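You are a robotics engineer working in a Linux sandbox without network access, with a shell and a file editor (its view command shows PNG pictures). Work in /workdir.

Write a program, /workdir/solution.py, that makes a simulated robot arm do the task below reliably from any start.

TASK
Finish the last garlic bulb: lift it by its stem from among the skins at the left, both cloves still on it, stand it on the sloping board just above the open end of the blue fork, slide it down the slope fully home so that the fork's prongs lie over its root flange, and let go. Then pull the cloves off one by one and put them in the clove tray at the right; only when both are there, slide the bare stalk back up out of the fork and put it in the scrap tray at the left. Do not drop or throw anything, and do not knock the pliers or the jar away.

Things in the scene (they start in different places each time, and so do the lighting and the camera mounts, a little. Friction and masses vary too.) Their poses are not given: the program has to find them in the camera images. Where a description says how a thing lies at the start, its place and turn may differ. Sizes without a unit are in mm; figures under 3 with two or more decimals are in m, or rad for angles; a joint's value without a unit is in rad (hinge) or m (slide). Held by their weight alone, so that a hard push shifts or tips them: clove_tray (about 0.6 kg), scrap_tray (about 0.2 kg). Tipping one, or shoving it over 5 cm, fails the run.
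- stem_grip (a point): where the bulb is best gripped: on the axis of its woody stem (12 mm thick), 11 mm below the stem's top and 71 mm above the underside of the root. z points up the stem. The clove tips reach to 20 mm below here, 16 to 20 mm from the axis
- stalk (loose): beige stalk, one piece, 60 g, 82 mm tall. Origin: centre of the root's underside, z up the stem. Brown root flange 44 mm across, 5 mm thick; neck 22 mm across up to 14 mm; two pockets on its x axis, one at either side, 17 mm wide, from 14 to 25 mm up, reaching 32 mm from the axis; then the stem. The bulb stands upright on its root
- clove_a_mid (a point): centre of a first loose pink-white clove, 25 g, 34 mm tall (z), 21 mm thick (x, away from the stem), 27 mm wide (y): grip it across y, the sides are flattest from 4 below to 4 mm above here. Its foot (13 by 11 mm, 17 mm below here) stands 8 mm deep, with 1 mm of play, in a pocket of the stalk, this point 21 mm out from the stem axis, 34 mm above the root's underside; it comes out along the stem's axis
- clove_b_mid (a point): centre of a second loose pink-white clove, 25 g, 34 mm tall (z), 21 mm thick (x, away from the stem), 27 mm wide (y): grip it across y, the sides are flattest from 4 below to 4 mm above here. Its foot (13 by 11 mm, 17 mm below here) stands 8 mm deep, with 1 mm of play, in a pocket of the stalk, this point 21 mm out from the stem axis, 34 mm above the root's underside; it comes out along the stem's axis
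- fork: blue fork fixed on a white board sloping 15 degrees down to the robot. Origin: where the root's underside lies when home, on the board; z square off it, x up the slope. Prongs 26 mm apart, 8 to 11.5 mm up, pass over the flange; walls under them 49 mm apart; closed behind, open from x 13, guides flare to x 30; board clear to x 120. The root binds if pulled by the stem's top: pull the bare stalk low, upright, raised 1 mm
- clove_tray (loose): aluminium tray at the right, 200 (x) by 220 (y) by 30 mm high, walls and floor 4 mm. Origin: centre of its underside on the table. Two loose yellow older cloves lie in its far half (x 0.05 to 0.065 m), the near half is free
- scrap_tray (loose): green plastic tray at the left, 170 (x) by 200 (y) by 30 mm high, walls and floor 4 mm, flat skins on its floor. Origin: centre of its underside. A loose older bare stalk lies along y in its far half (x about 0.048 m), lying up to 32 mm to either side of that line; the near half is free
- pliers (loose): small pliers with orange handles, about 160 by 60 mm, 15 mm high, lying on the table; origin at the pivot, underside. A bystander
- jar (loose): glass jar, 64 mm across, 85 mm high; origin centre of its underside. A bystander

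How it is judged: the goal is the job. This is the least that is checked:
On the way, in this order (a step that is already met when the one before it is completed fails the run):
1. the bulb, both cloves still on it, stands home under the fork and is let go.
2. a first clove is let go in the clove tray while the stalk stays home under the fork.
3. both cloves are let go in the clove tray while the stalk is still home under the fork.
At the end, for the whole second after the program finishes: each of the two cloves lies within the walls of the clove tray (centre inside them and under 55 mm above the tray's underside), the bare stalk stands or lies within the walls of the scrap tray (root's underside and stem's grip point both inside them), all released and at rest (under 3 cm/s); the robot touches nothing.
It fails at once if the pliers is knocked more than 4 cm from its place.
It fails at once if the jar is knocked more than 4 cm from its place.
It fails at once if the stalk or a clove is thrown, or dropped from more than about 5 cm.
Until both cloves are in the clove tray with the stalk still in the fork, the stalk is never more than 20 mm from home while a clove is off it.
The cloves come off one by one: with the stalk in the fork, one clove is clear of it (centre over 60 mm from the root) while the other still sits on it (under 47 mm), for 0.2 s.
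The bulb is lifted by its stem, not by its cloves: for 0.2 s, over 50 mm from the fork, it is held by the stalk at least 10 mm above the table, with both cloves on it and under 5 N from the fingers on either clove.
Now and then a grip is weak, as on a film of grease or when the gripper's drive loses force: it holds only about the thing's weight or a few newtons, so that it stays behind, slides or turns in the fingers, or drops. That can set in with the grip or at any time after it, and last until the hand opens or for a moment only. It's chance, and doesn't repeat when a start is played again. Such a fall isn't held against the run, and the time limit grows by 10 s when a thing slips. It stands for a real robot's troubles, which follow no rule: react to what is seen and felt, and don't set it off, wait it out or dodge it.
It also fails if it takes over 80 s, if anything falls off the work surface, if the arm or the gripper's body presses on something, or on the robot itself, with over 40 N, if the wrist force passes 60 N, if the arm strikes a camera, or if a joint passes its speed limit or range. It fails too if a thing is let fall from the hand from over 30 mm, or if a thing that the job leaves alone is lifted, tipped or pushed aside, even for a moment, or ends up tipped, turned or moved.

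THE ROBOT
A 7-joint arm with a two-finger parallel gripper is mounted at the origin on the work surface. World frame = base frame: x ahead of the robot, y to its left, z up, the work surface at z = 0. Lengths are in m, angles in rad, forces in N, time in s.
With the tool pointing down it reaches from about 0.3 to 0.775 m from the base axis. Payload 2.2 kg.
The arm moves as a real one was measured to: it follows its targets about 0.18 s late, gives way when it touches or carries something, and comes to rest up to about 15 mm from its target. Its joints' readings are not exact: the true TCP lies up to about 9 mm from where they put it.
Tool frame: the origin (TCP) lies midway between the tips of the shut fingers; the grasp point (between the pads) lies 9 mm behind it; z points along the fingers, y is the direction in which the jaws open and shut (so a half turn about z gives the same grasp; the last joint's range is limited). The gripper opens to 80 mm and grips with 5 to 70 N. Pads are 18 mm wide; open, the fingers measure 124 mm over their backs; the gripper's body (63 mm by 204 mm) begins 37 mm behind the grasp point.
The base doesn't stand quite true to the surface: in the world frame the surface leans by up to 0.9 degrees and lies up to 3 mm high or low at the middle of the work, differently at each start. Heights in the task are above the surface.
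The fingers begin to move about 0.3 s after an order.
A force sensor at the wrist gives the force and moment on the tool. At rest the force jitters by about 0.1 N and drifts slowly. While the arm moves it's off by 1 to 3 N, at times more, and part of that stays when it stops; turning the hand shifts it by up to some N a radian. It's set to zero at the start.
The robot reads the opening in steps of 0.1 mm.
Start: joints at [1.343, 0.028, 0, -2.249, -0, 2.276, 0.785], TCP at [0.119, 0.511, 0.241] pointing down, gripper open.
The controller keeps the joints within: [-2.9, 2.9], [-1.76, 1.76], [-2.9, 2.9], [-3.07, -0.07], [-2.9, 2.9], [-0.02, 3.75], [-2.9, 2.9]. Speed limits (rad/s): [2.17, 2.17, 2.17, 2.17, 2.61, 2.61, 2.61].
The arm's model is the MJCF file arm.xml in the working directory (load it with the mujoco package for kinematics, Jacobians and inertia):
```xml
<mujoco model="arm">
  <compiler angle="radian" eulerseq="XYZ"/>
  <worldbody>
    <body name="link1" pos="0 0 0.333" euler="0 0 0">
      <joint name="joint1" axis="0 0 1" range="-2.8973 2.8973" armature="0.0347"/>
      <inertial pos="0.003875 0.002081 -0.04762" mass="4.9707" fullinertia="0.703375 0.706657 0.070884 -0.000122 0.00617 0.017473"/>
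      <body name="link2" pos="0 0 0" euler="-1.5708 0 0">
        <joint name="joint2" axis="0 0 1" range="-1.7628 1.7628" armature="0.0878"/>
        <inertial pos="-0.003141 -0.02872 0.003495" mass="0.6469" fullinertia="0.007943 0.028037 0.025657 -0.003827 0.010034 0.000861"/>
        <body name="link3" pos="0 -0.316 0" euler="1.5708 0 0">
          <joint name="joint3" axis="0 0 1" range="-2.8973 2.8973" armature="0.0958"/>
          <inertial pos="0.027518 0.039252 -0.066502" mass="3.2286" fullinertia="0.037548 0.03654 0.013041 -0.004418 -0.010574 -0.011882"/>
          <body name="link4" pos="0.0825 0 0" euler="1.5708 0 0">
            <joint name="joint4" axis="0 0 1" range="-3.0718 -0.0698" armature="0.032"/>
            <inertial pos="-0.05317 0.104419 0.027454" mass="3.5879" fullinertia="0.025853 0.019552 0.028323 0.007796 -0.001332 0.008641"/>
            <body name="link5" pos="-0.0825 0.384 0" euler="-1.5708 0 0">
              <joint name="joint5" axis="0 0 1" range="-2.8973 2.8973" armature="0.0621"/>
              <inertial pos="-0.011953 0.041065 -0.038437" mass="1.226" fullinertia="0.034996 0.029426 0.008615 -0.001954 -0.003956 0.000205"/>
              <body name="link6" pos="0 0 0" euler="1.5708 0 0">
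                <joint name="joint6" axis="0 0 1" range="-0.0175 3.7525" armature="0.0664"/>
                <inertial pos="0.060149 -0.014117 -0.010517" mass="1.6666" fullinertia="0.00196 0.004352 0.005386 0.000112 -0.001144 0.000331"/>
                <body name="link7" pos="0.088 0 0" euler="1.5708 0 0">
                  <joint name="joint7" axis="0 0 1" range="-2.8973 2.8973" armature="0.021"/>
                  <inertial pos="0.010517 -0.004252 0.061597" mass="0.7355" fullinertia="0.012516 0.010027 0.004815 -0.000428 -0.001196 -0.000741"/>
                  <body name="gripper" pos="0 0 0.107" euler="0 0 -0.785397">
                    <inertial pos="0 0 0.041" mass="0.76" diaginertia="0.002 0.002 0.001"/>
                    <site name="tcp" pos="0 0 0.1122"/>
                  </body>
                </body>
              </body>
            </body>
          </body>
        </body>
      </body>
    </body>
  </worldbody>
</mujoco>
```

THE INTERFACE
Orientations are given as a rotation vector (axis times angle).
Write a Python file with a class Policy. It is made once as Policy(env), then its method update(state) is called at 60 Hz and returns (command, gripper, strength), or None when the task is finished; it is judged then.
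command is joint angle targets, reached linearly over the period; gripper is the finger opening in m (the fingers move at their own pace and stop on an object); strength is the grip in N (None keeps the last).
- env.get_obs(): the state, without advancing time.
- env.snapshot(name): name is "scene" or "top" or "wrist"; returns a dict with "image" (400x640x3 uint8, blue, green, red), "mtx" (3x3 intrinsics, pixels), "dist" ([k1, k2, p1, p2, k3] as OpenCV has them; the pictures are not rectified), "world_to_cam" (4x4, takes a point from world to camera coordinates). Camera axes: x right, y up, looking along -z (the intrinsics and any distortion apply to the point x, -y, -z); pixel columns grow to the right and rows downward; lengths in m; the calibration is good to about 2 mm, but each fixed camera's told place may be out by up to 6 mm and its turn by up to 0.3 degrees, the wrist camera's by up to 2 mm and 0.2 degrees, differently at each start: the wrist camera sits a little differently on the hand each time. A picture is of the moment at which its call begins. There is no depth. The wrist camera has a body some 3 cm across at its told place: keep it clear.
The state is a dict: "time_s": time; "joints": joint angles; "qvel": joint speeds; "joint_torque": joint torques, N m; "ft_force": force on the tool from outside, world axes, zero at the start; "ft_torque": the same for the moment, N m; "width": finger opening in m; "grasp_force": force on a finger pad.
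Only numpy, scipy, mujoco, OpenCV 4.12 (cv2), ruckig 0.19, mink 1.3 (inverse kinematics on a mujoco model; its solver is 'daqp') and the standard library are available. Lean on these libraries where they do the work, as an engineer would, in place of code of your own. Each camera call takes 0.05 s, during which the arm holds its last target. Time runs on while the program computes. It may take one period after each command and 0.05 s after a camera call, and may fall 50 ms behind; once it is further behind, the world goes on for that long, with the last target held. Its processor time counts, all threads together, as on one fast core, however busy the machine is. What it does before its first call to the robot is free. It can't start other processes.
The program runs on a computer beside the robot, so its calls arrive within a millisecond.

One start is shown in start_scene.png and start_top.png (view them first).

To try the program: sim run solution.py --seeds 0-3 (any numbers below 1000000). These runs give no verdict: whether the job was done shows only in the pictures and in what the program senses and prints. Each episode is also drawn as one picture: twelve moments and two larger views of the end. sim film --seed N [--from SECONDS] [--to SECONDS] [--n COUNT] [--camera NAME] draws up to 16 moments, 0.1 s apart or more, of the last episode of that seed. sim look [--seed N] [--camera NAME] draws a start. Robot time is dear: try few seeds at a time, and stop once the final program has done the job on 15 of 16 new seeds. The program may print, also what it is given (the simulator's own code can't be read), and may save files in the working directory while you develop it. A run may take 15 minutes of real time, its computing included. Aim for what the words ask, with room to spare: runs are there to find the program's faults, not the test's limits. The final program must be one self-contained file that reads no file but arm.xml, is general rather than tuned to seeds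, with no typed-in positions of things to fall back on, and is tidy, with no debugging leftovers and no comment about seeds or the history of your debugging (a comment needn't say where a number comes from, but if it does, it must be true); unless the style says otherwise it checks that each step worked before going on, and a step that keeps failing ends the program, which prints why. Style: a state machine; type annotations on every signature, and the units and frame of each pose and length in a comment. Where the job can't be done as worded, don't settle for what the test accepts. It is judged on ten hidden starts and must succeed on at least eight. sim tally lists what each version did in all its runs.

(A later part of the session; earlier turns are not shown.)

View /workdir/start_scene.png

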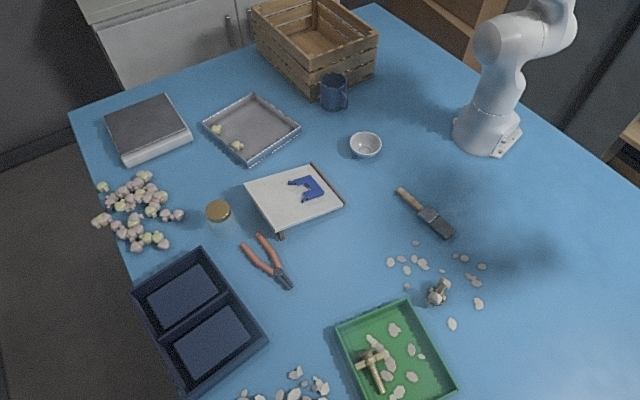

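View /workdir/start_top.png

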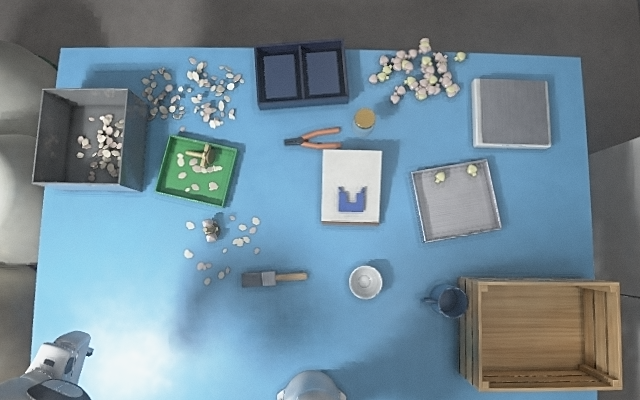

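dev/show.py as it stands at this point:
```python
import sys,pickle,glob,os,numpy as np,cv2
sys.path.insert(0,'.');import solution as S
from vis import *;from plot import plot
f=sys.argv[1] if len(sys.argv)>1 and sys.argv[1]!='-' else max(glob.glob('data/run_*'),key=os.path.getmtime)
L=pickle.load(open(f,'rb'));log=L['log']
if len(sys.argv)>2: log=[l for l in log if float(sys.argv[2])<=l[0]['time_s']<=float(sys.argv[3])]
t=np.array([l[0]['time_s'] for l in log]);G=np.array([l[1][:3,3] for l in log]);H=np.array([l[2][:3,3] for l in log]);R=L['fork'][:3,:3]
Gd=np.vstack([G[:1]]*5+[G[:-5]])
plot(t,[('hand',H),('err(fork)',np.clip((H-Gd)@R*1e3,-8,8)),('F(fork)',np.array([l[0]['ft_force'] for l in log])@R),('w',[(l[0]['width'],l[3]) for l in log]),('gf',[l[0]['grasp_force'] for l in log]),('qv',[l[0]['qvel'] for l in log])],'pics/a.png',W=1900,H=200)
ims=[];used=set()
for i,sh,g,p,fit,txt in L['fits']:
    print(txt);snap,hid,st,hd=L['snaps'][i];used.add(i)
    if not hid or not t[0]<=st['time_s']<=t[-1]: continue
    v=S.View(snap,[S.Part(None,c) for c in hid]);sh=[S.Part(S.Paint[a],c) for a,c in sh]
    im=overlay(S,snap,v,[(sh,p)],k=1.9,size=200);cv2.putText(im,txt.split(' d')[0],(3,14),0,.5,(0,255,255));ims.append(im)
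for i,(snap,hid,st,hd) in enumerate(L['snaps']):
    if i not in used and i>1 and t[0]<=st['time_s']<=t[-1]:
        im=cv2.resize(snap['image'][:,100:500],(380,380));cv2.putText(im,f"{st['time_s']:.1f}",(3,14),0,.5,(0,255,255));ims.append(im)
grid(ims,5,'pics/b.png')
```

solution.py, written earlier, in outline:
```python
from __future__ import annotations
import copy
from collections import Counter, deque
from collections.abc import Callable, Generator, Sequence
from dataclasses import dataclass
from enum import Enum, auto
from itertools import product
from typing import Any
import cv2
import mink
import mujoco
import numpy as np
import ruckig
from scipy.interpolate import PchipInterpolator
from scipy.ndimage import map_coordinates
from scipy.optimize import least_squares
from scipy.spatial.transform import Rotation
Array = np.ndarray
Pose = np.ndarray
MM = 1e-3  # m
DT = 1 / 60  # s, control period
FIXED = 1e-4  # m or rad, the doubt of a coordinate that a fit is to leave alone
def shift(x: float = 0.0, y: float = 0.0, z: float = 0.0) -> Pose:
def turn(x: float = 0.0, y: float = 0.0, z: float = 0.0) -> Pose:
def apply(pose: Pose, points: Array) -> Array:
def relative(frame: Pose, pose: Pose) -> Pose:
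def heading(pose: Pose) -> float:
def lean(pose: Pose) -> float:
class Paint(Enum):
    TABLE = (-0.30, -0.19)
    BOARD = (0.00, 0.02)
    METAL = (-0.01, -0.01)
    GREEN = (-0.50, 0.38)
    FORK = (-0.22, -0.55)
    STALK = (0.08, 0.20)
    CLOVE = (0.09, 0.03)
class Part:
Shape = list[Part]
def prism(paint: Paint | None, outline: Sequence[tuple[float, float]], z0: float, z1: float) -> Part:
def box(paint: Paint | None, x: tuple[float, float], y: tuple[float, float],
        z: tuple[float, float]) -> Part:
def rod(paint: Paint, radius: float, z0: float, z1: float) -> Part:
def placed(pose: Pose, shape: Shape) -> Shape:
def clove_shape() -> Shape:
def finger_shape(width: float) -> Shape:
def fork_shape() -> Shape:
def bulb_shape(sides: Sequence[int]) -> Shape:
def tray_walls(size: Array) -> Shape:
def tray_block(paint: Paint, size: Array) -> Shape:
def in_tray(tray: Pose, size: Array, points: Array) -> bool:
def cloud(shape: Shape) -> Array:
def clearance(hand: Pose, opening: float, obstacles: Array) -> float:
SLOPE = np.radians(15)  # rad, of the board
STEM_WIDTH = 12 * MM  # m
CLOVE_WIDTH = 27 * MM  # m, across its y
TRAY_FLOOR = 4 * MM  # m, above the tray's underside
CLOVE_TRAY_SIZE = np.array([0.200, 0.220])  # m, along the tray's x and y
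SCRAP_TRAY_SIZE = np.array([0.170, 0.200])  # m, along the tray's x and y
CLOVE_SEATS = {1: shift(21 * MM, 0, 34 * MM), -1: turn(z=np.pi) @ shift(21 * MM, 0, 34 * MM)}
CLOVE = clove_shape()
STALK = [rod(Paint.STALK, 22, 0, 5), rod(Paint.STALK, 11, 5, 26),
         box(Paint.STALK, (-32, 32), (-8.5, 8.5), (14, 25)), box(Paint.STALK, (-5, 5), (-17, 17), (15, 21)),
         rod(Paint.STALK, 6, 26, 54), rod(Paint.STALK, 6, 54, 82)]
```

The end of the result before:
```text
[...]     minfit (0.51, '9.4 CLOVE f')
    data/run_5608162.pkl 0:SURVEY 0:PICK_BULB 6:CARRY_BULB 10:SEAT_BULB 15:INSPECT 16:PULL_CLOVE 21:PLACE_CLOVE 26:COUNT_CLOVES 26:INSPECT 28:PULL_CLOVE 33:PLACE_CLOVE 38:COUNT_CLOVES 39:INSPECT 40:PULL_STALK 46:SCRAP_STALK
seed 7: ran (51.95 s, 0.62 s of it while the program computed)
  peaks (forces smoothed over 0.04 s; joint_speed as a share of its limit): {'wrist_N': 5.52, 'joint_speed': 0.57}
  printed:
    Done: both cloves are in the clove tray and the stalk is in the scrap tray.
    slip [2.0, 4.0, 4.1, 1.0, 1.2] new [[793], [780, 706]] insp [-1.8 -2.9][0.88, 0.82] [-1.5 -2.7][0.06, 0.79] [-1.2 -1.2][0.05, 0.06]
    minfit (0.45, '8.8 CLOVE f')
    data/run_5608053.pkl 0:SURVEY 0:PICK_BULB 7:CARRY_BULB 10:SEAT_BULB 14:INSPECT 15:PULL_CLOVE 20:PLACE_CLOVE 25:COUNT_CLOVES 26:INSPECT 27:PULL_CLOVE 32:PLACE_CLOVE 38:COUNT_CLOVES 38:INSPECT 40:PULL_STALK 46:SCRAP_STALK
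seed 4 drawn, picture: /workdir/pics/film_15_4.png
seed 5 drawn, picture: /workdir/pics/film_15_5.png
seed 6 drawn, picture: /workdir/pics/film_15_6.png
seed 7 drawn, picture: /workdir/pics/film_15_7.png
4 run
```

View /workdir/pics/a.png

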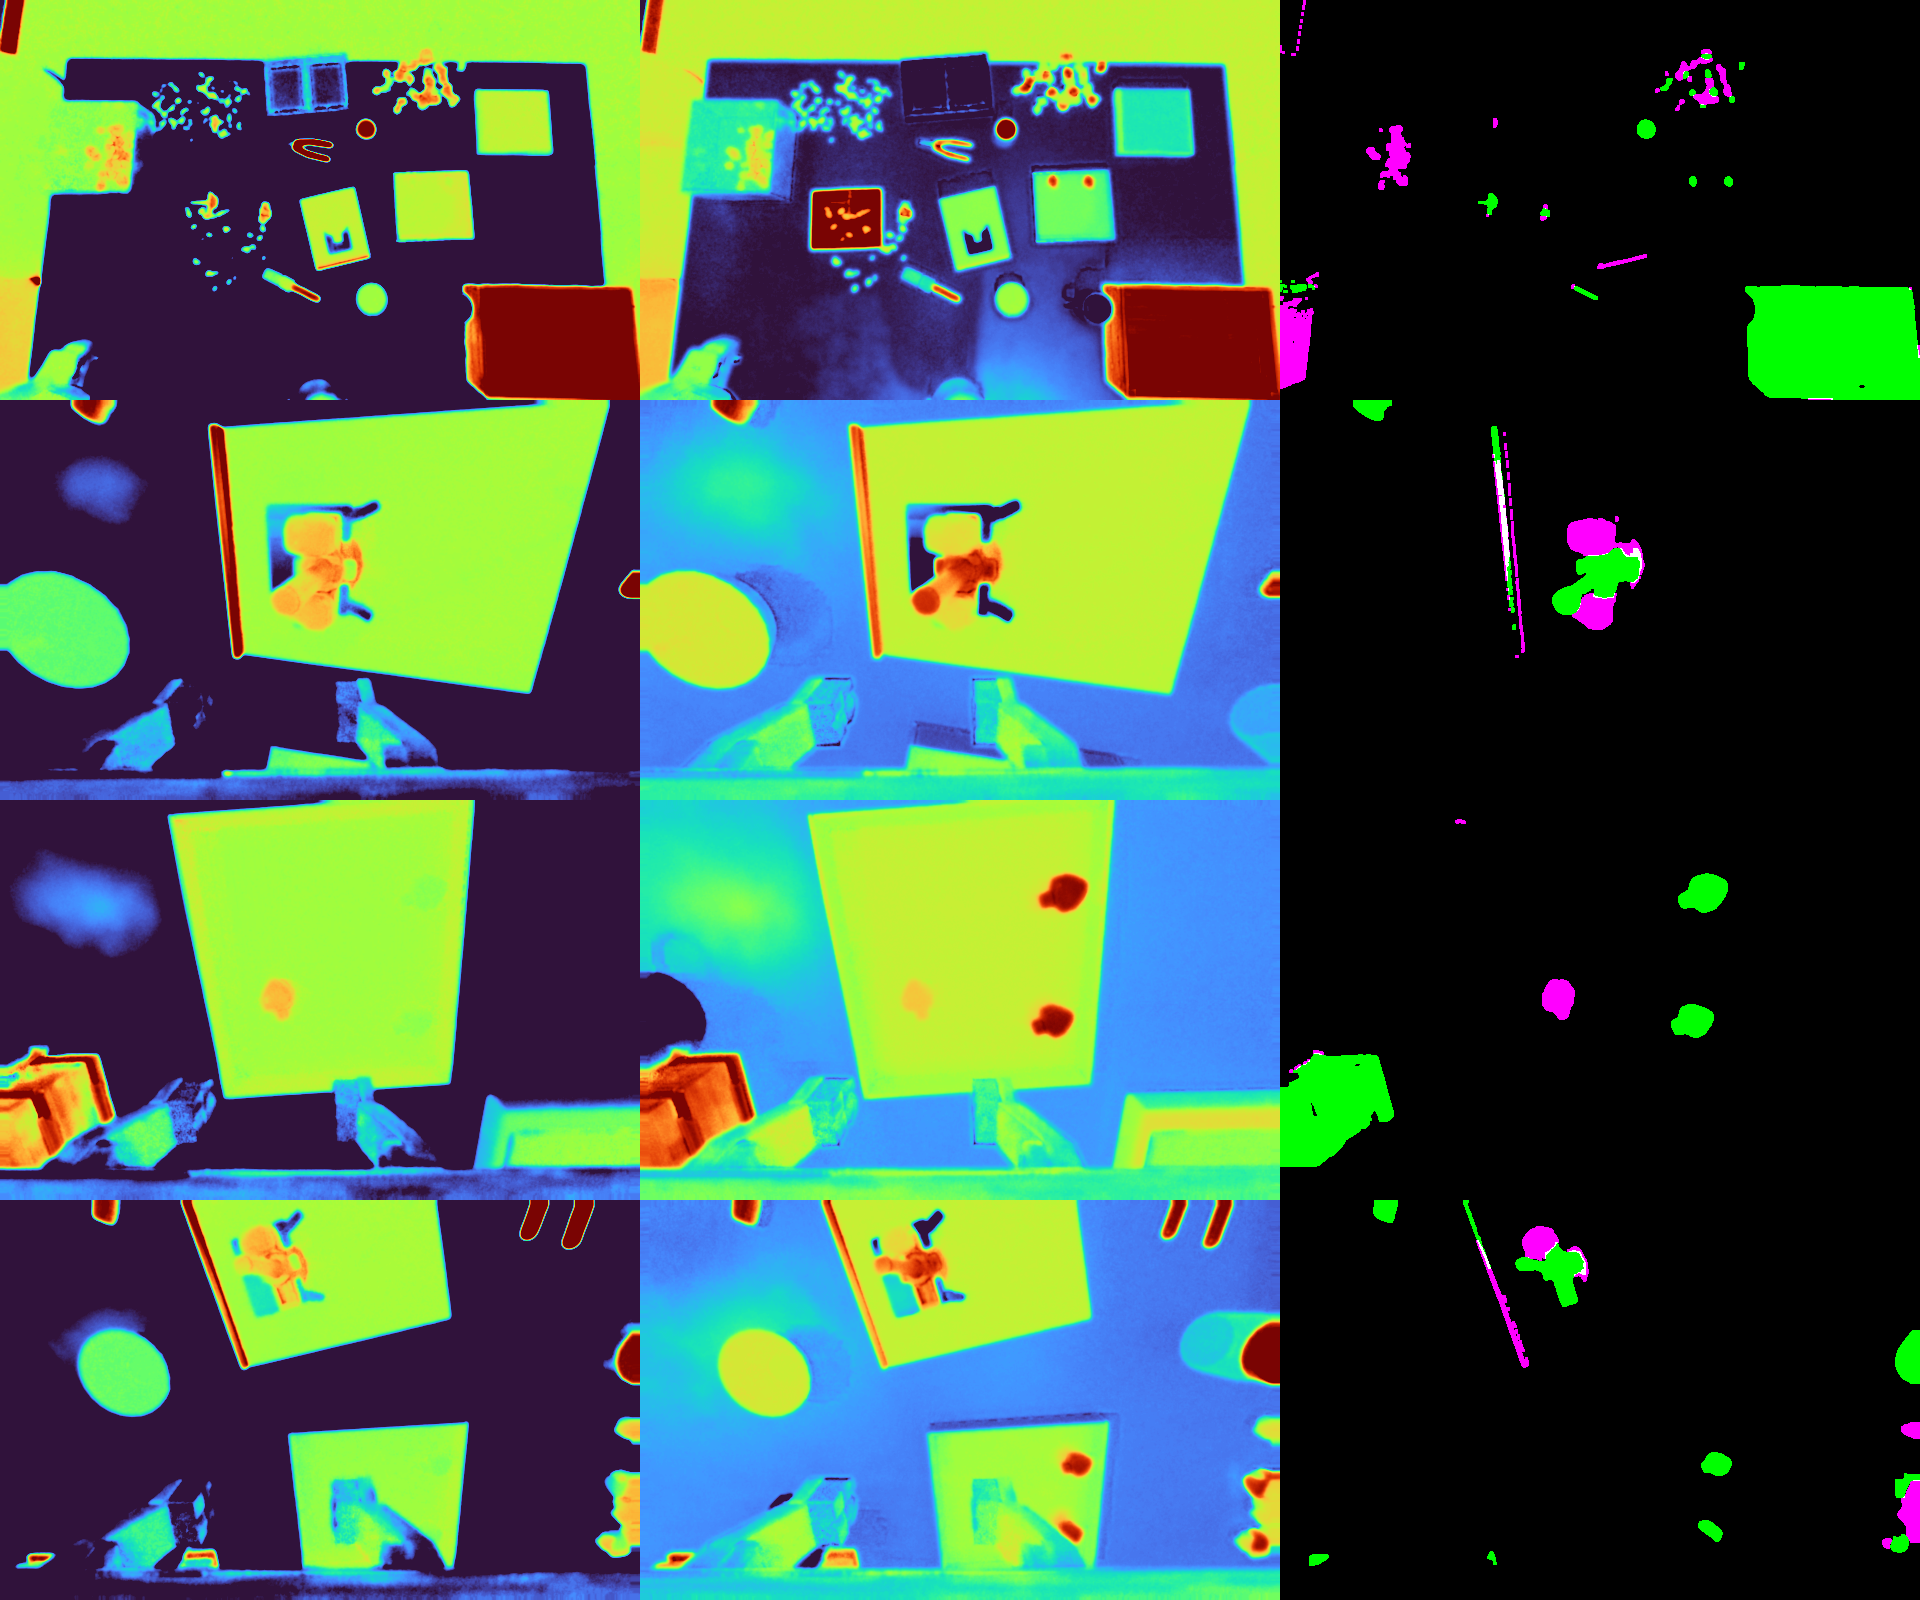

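```bash
cd /workdir; python dev/show.py data/run_5699677.pkl 5 47 | sed -n 6,30p; cp pics/b.png pics/c.png; python dev/show.py data/run_5709892.pkl 5 54 | sed -n 6,40p; cat > dev/masks.py <<'E'
import sys,pickle,numpy as np,cv2
sys.path.insert(0,'.');from solution import *
L=pickle.load(open(sys.argv[1],'rb'));rows=[]
for t in map(float,sys.argv[2:]):
    s=min(L['snaps'],key=lambda s:abs(s[2]['time_s']-t));v=View(s[0],[Part(None,c) for c in s[1]]);g=lambda a,k:cv2.applyColorMap(np.clip(128+a*k,0,255).astype(np.uint8),cv2.COLORMAP_TURBO)
    m=np.dstack([v.mask(Paint.CLOVE),v.mask(Paint.STALK),v.mask(Paint.CLOVE)]).astype(np.uint8)*255
    rows.append(np.hstack([s[0]['image'],g(v.chroma[...,0],900),m]))
cv2.imwrite('pics/d.png',np.vstack(rows))
E
python dev/masks.py data/run_5709892.pkl 40 9
```

View /workdir/pics/c.png

View /workdir/pics/d.png

View /workdir/pics/a.png

```text
5.5 CLOVE f0.82 d[-0.7  1.3 -1.3] r[ 0.7  0.4 -0.8]
5.5 CLOVE f0.79 d[-0.9  1.3  6.1] r[ 0.8  0.4 -0.7]
5.5 CLOVE f0.76 d[-1.   1.5 13.5] r[ 0.6 -0.1 -0.9]
9.0 CLOVE f0.52 d[-4.3  1.4 -9.3] r[-1.4 -3.   1.1]
9.0 CLOVE f0.58 d[-4.8 -0.8 -2.9] r[-1.8 -3.8  0.9]
9.0 CLOVE f0.43 d[-2.5 -2.6  8.9] r[-1.5 -0.  -1. ]
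9.0 FORK f0.93 d[-3.3 -1.  -4.2] r[-0.  -0.   1.4]
9.8 FORK f0.92 d[-0.6 -0.6 -0.4] r[-0. -0.  0.]
9.8 CLOVE f0.60 d[-1.  -0.3 -2.4] r[-0.7 -1.4 -0.8]
9.8 CLOVE f0.59 d[-1.3 -2.3  5. ] r[-0.8 -1.6 -0.6]
9.8 CLOVE f0.61 d[-2.  -4.3 11.2] r[-1.1 -1.5 -0.7]
16.0 CLOVE f0.47 d[-0.7  0.4  0. ] r[ 0.  -0.  -0.6]
16.0 FORK f0.48 d[-2.2 -0.1  0. ] r[-0.  -0.   0.5]
28.2 CLOVE f0.65 d[-0.   1.5  0. ] r[ 0.  -0.   5.9]
28.2 FORK f0.70 d[-1.9  0.2  0. ] r[-0.   0.  -0.1]
41.5 STALK f0.74 d[ 0.8  0.8 -0. ] r[0.  0.  2.4]
41.5 FORK f0.68 d[-1.9  0.2  0. ] r[-0.   0.  -0.2]
47.0 STALK f0.68 d[0.2 0.1 2.3] r[-0.4  1.2 -0.5]
47.0 STALK f0.65 d[-0.4 -1.9  8.4] r[-2.2  1.  -1.2]
47.0 STALK f0.55 d[-2.4 -3.1 12.6] r[-2.2  3.6 -0.6]
49.4 STALK f0.77 d[0.6 0.1 2.3] r[-0.8 -5.3 -0.9]
49.4 STALK f0.79 d[ 0.2  0.2 10. ] r[-1.1 -1.  -1.2]
49.4 STALK f0.73 d[-1.   0.5 16.8] r[-0.5 10.  -0.2]
52.9 STALK f0.75 d[-1.2  1.2 -2.1] r[-0.2 -0.5 -1.4]
6.0 CLOVE f0.63 d[-0.8  1.6 -1.5] r[ 0.8 -0.1 -0.8]
6.0 CLOVE f0.61 d[-0.8  1.6  6.3] r[ 0.8 -0.2 -0.7]
6.0 CLOVE f0.52 d[-1.9  1.8 12.4] r[ 0.1  0.9 -0.8]
9.2 CLOVE f0.85 d[-1.3  1.6 -2.8] r[ 0.  -0.4  0.9]
9.2 CLOVE f0.80 d[-1.4 -0.5  4.8] r[-0.1 -0.5  0.9]
9.2 CLOVE f0.81 d[-1.5 -2.6 11.8] r[-0.6 -1.2  0.9]
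9.2 FORK f0.98 d[-1.8 -1.4 -3.5] r[ 0.  -0.   0.7]
10.1 FORK f0.96 d[-0.4  0.3 -0.3] r[ 0.1 -0.1 -0.3]
10.1 CLOVE f0.71 d[-0.9  1.7 -1.8] r[0.3 0.1 1.3]
10.1 CLOVE f0.70 d[-1.1 -0.4  5.5] r[ 0.2 -0.1  1.5]
10.1 CLOVE f0.67 d[-1.1 -2.4 13.1] r[ 0.2 -0.2  1.4]
15.7 CLOVE f0.70 d[1.3 0.3 0. ] r[-0.  -0.   2.2]
15.7 FORK f0.89 d[-0.9 -0.7  0. ] r[-0. -0. -0.]
28.9 CLOVE f0.64 d[0.3 0.9 0. ] r[-0.  -0.   4.9]
28.9 FORK f0.90 d[-0.8 -0.5  0. ] r[-0.   0.   0.1]
42.0 STALK f0.74 d[0.7 0.4 0. ] r[-0.  -0.   1.8]
42.0 FORK f0.85 d[-0.8 -0.6  0. ] r[-0.   0.   0.1]
47.4 STALK f0.90 d[1.2 0.2 1.4] r[-1.6  0.5 -0.3]
47.4 STALK f0.91 d[ 0.7 -1.8  8. ] r[-1.7  0.   0. ]
47.4 STALK f0.61 d[-2.1 -2.8 11.9] r[1.3 9.7 1.6]
49.7 STALK f0.87 d[1.  0.5 1.3] r[-1.2  1.1 -0.3]
49.7 STALK f0.89 d[0.4 0.8 7.5] r[-1.   1.4  0.2]
49.7 STALK f0.59 d[-2.   1.7 12.6] r[ 1.6 10.2  2.4]
53.0 STALK f0.85 d[ 1.3 -0.  -0.4] r[-0.6 -1.1  0.2]
```

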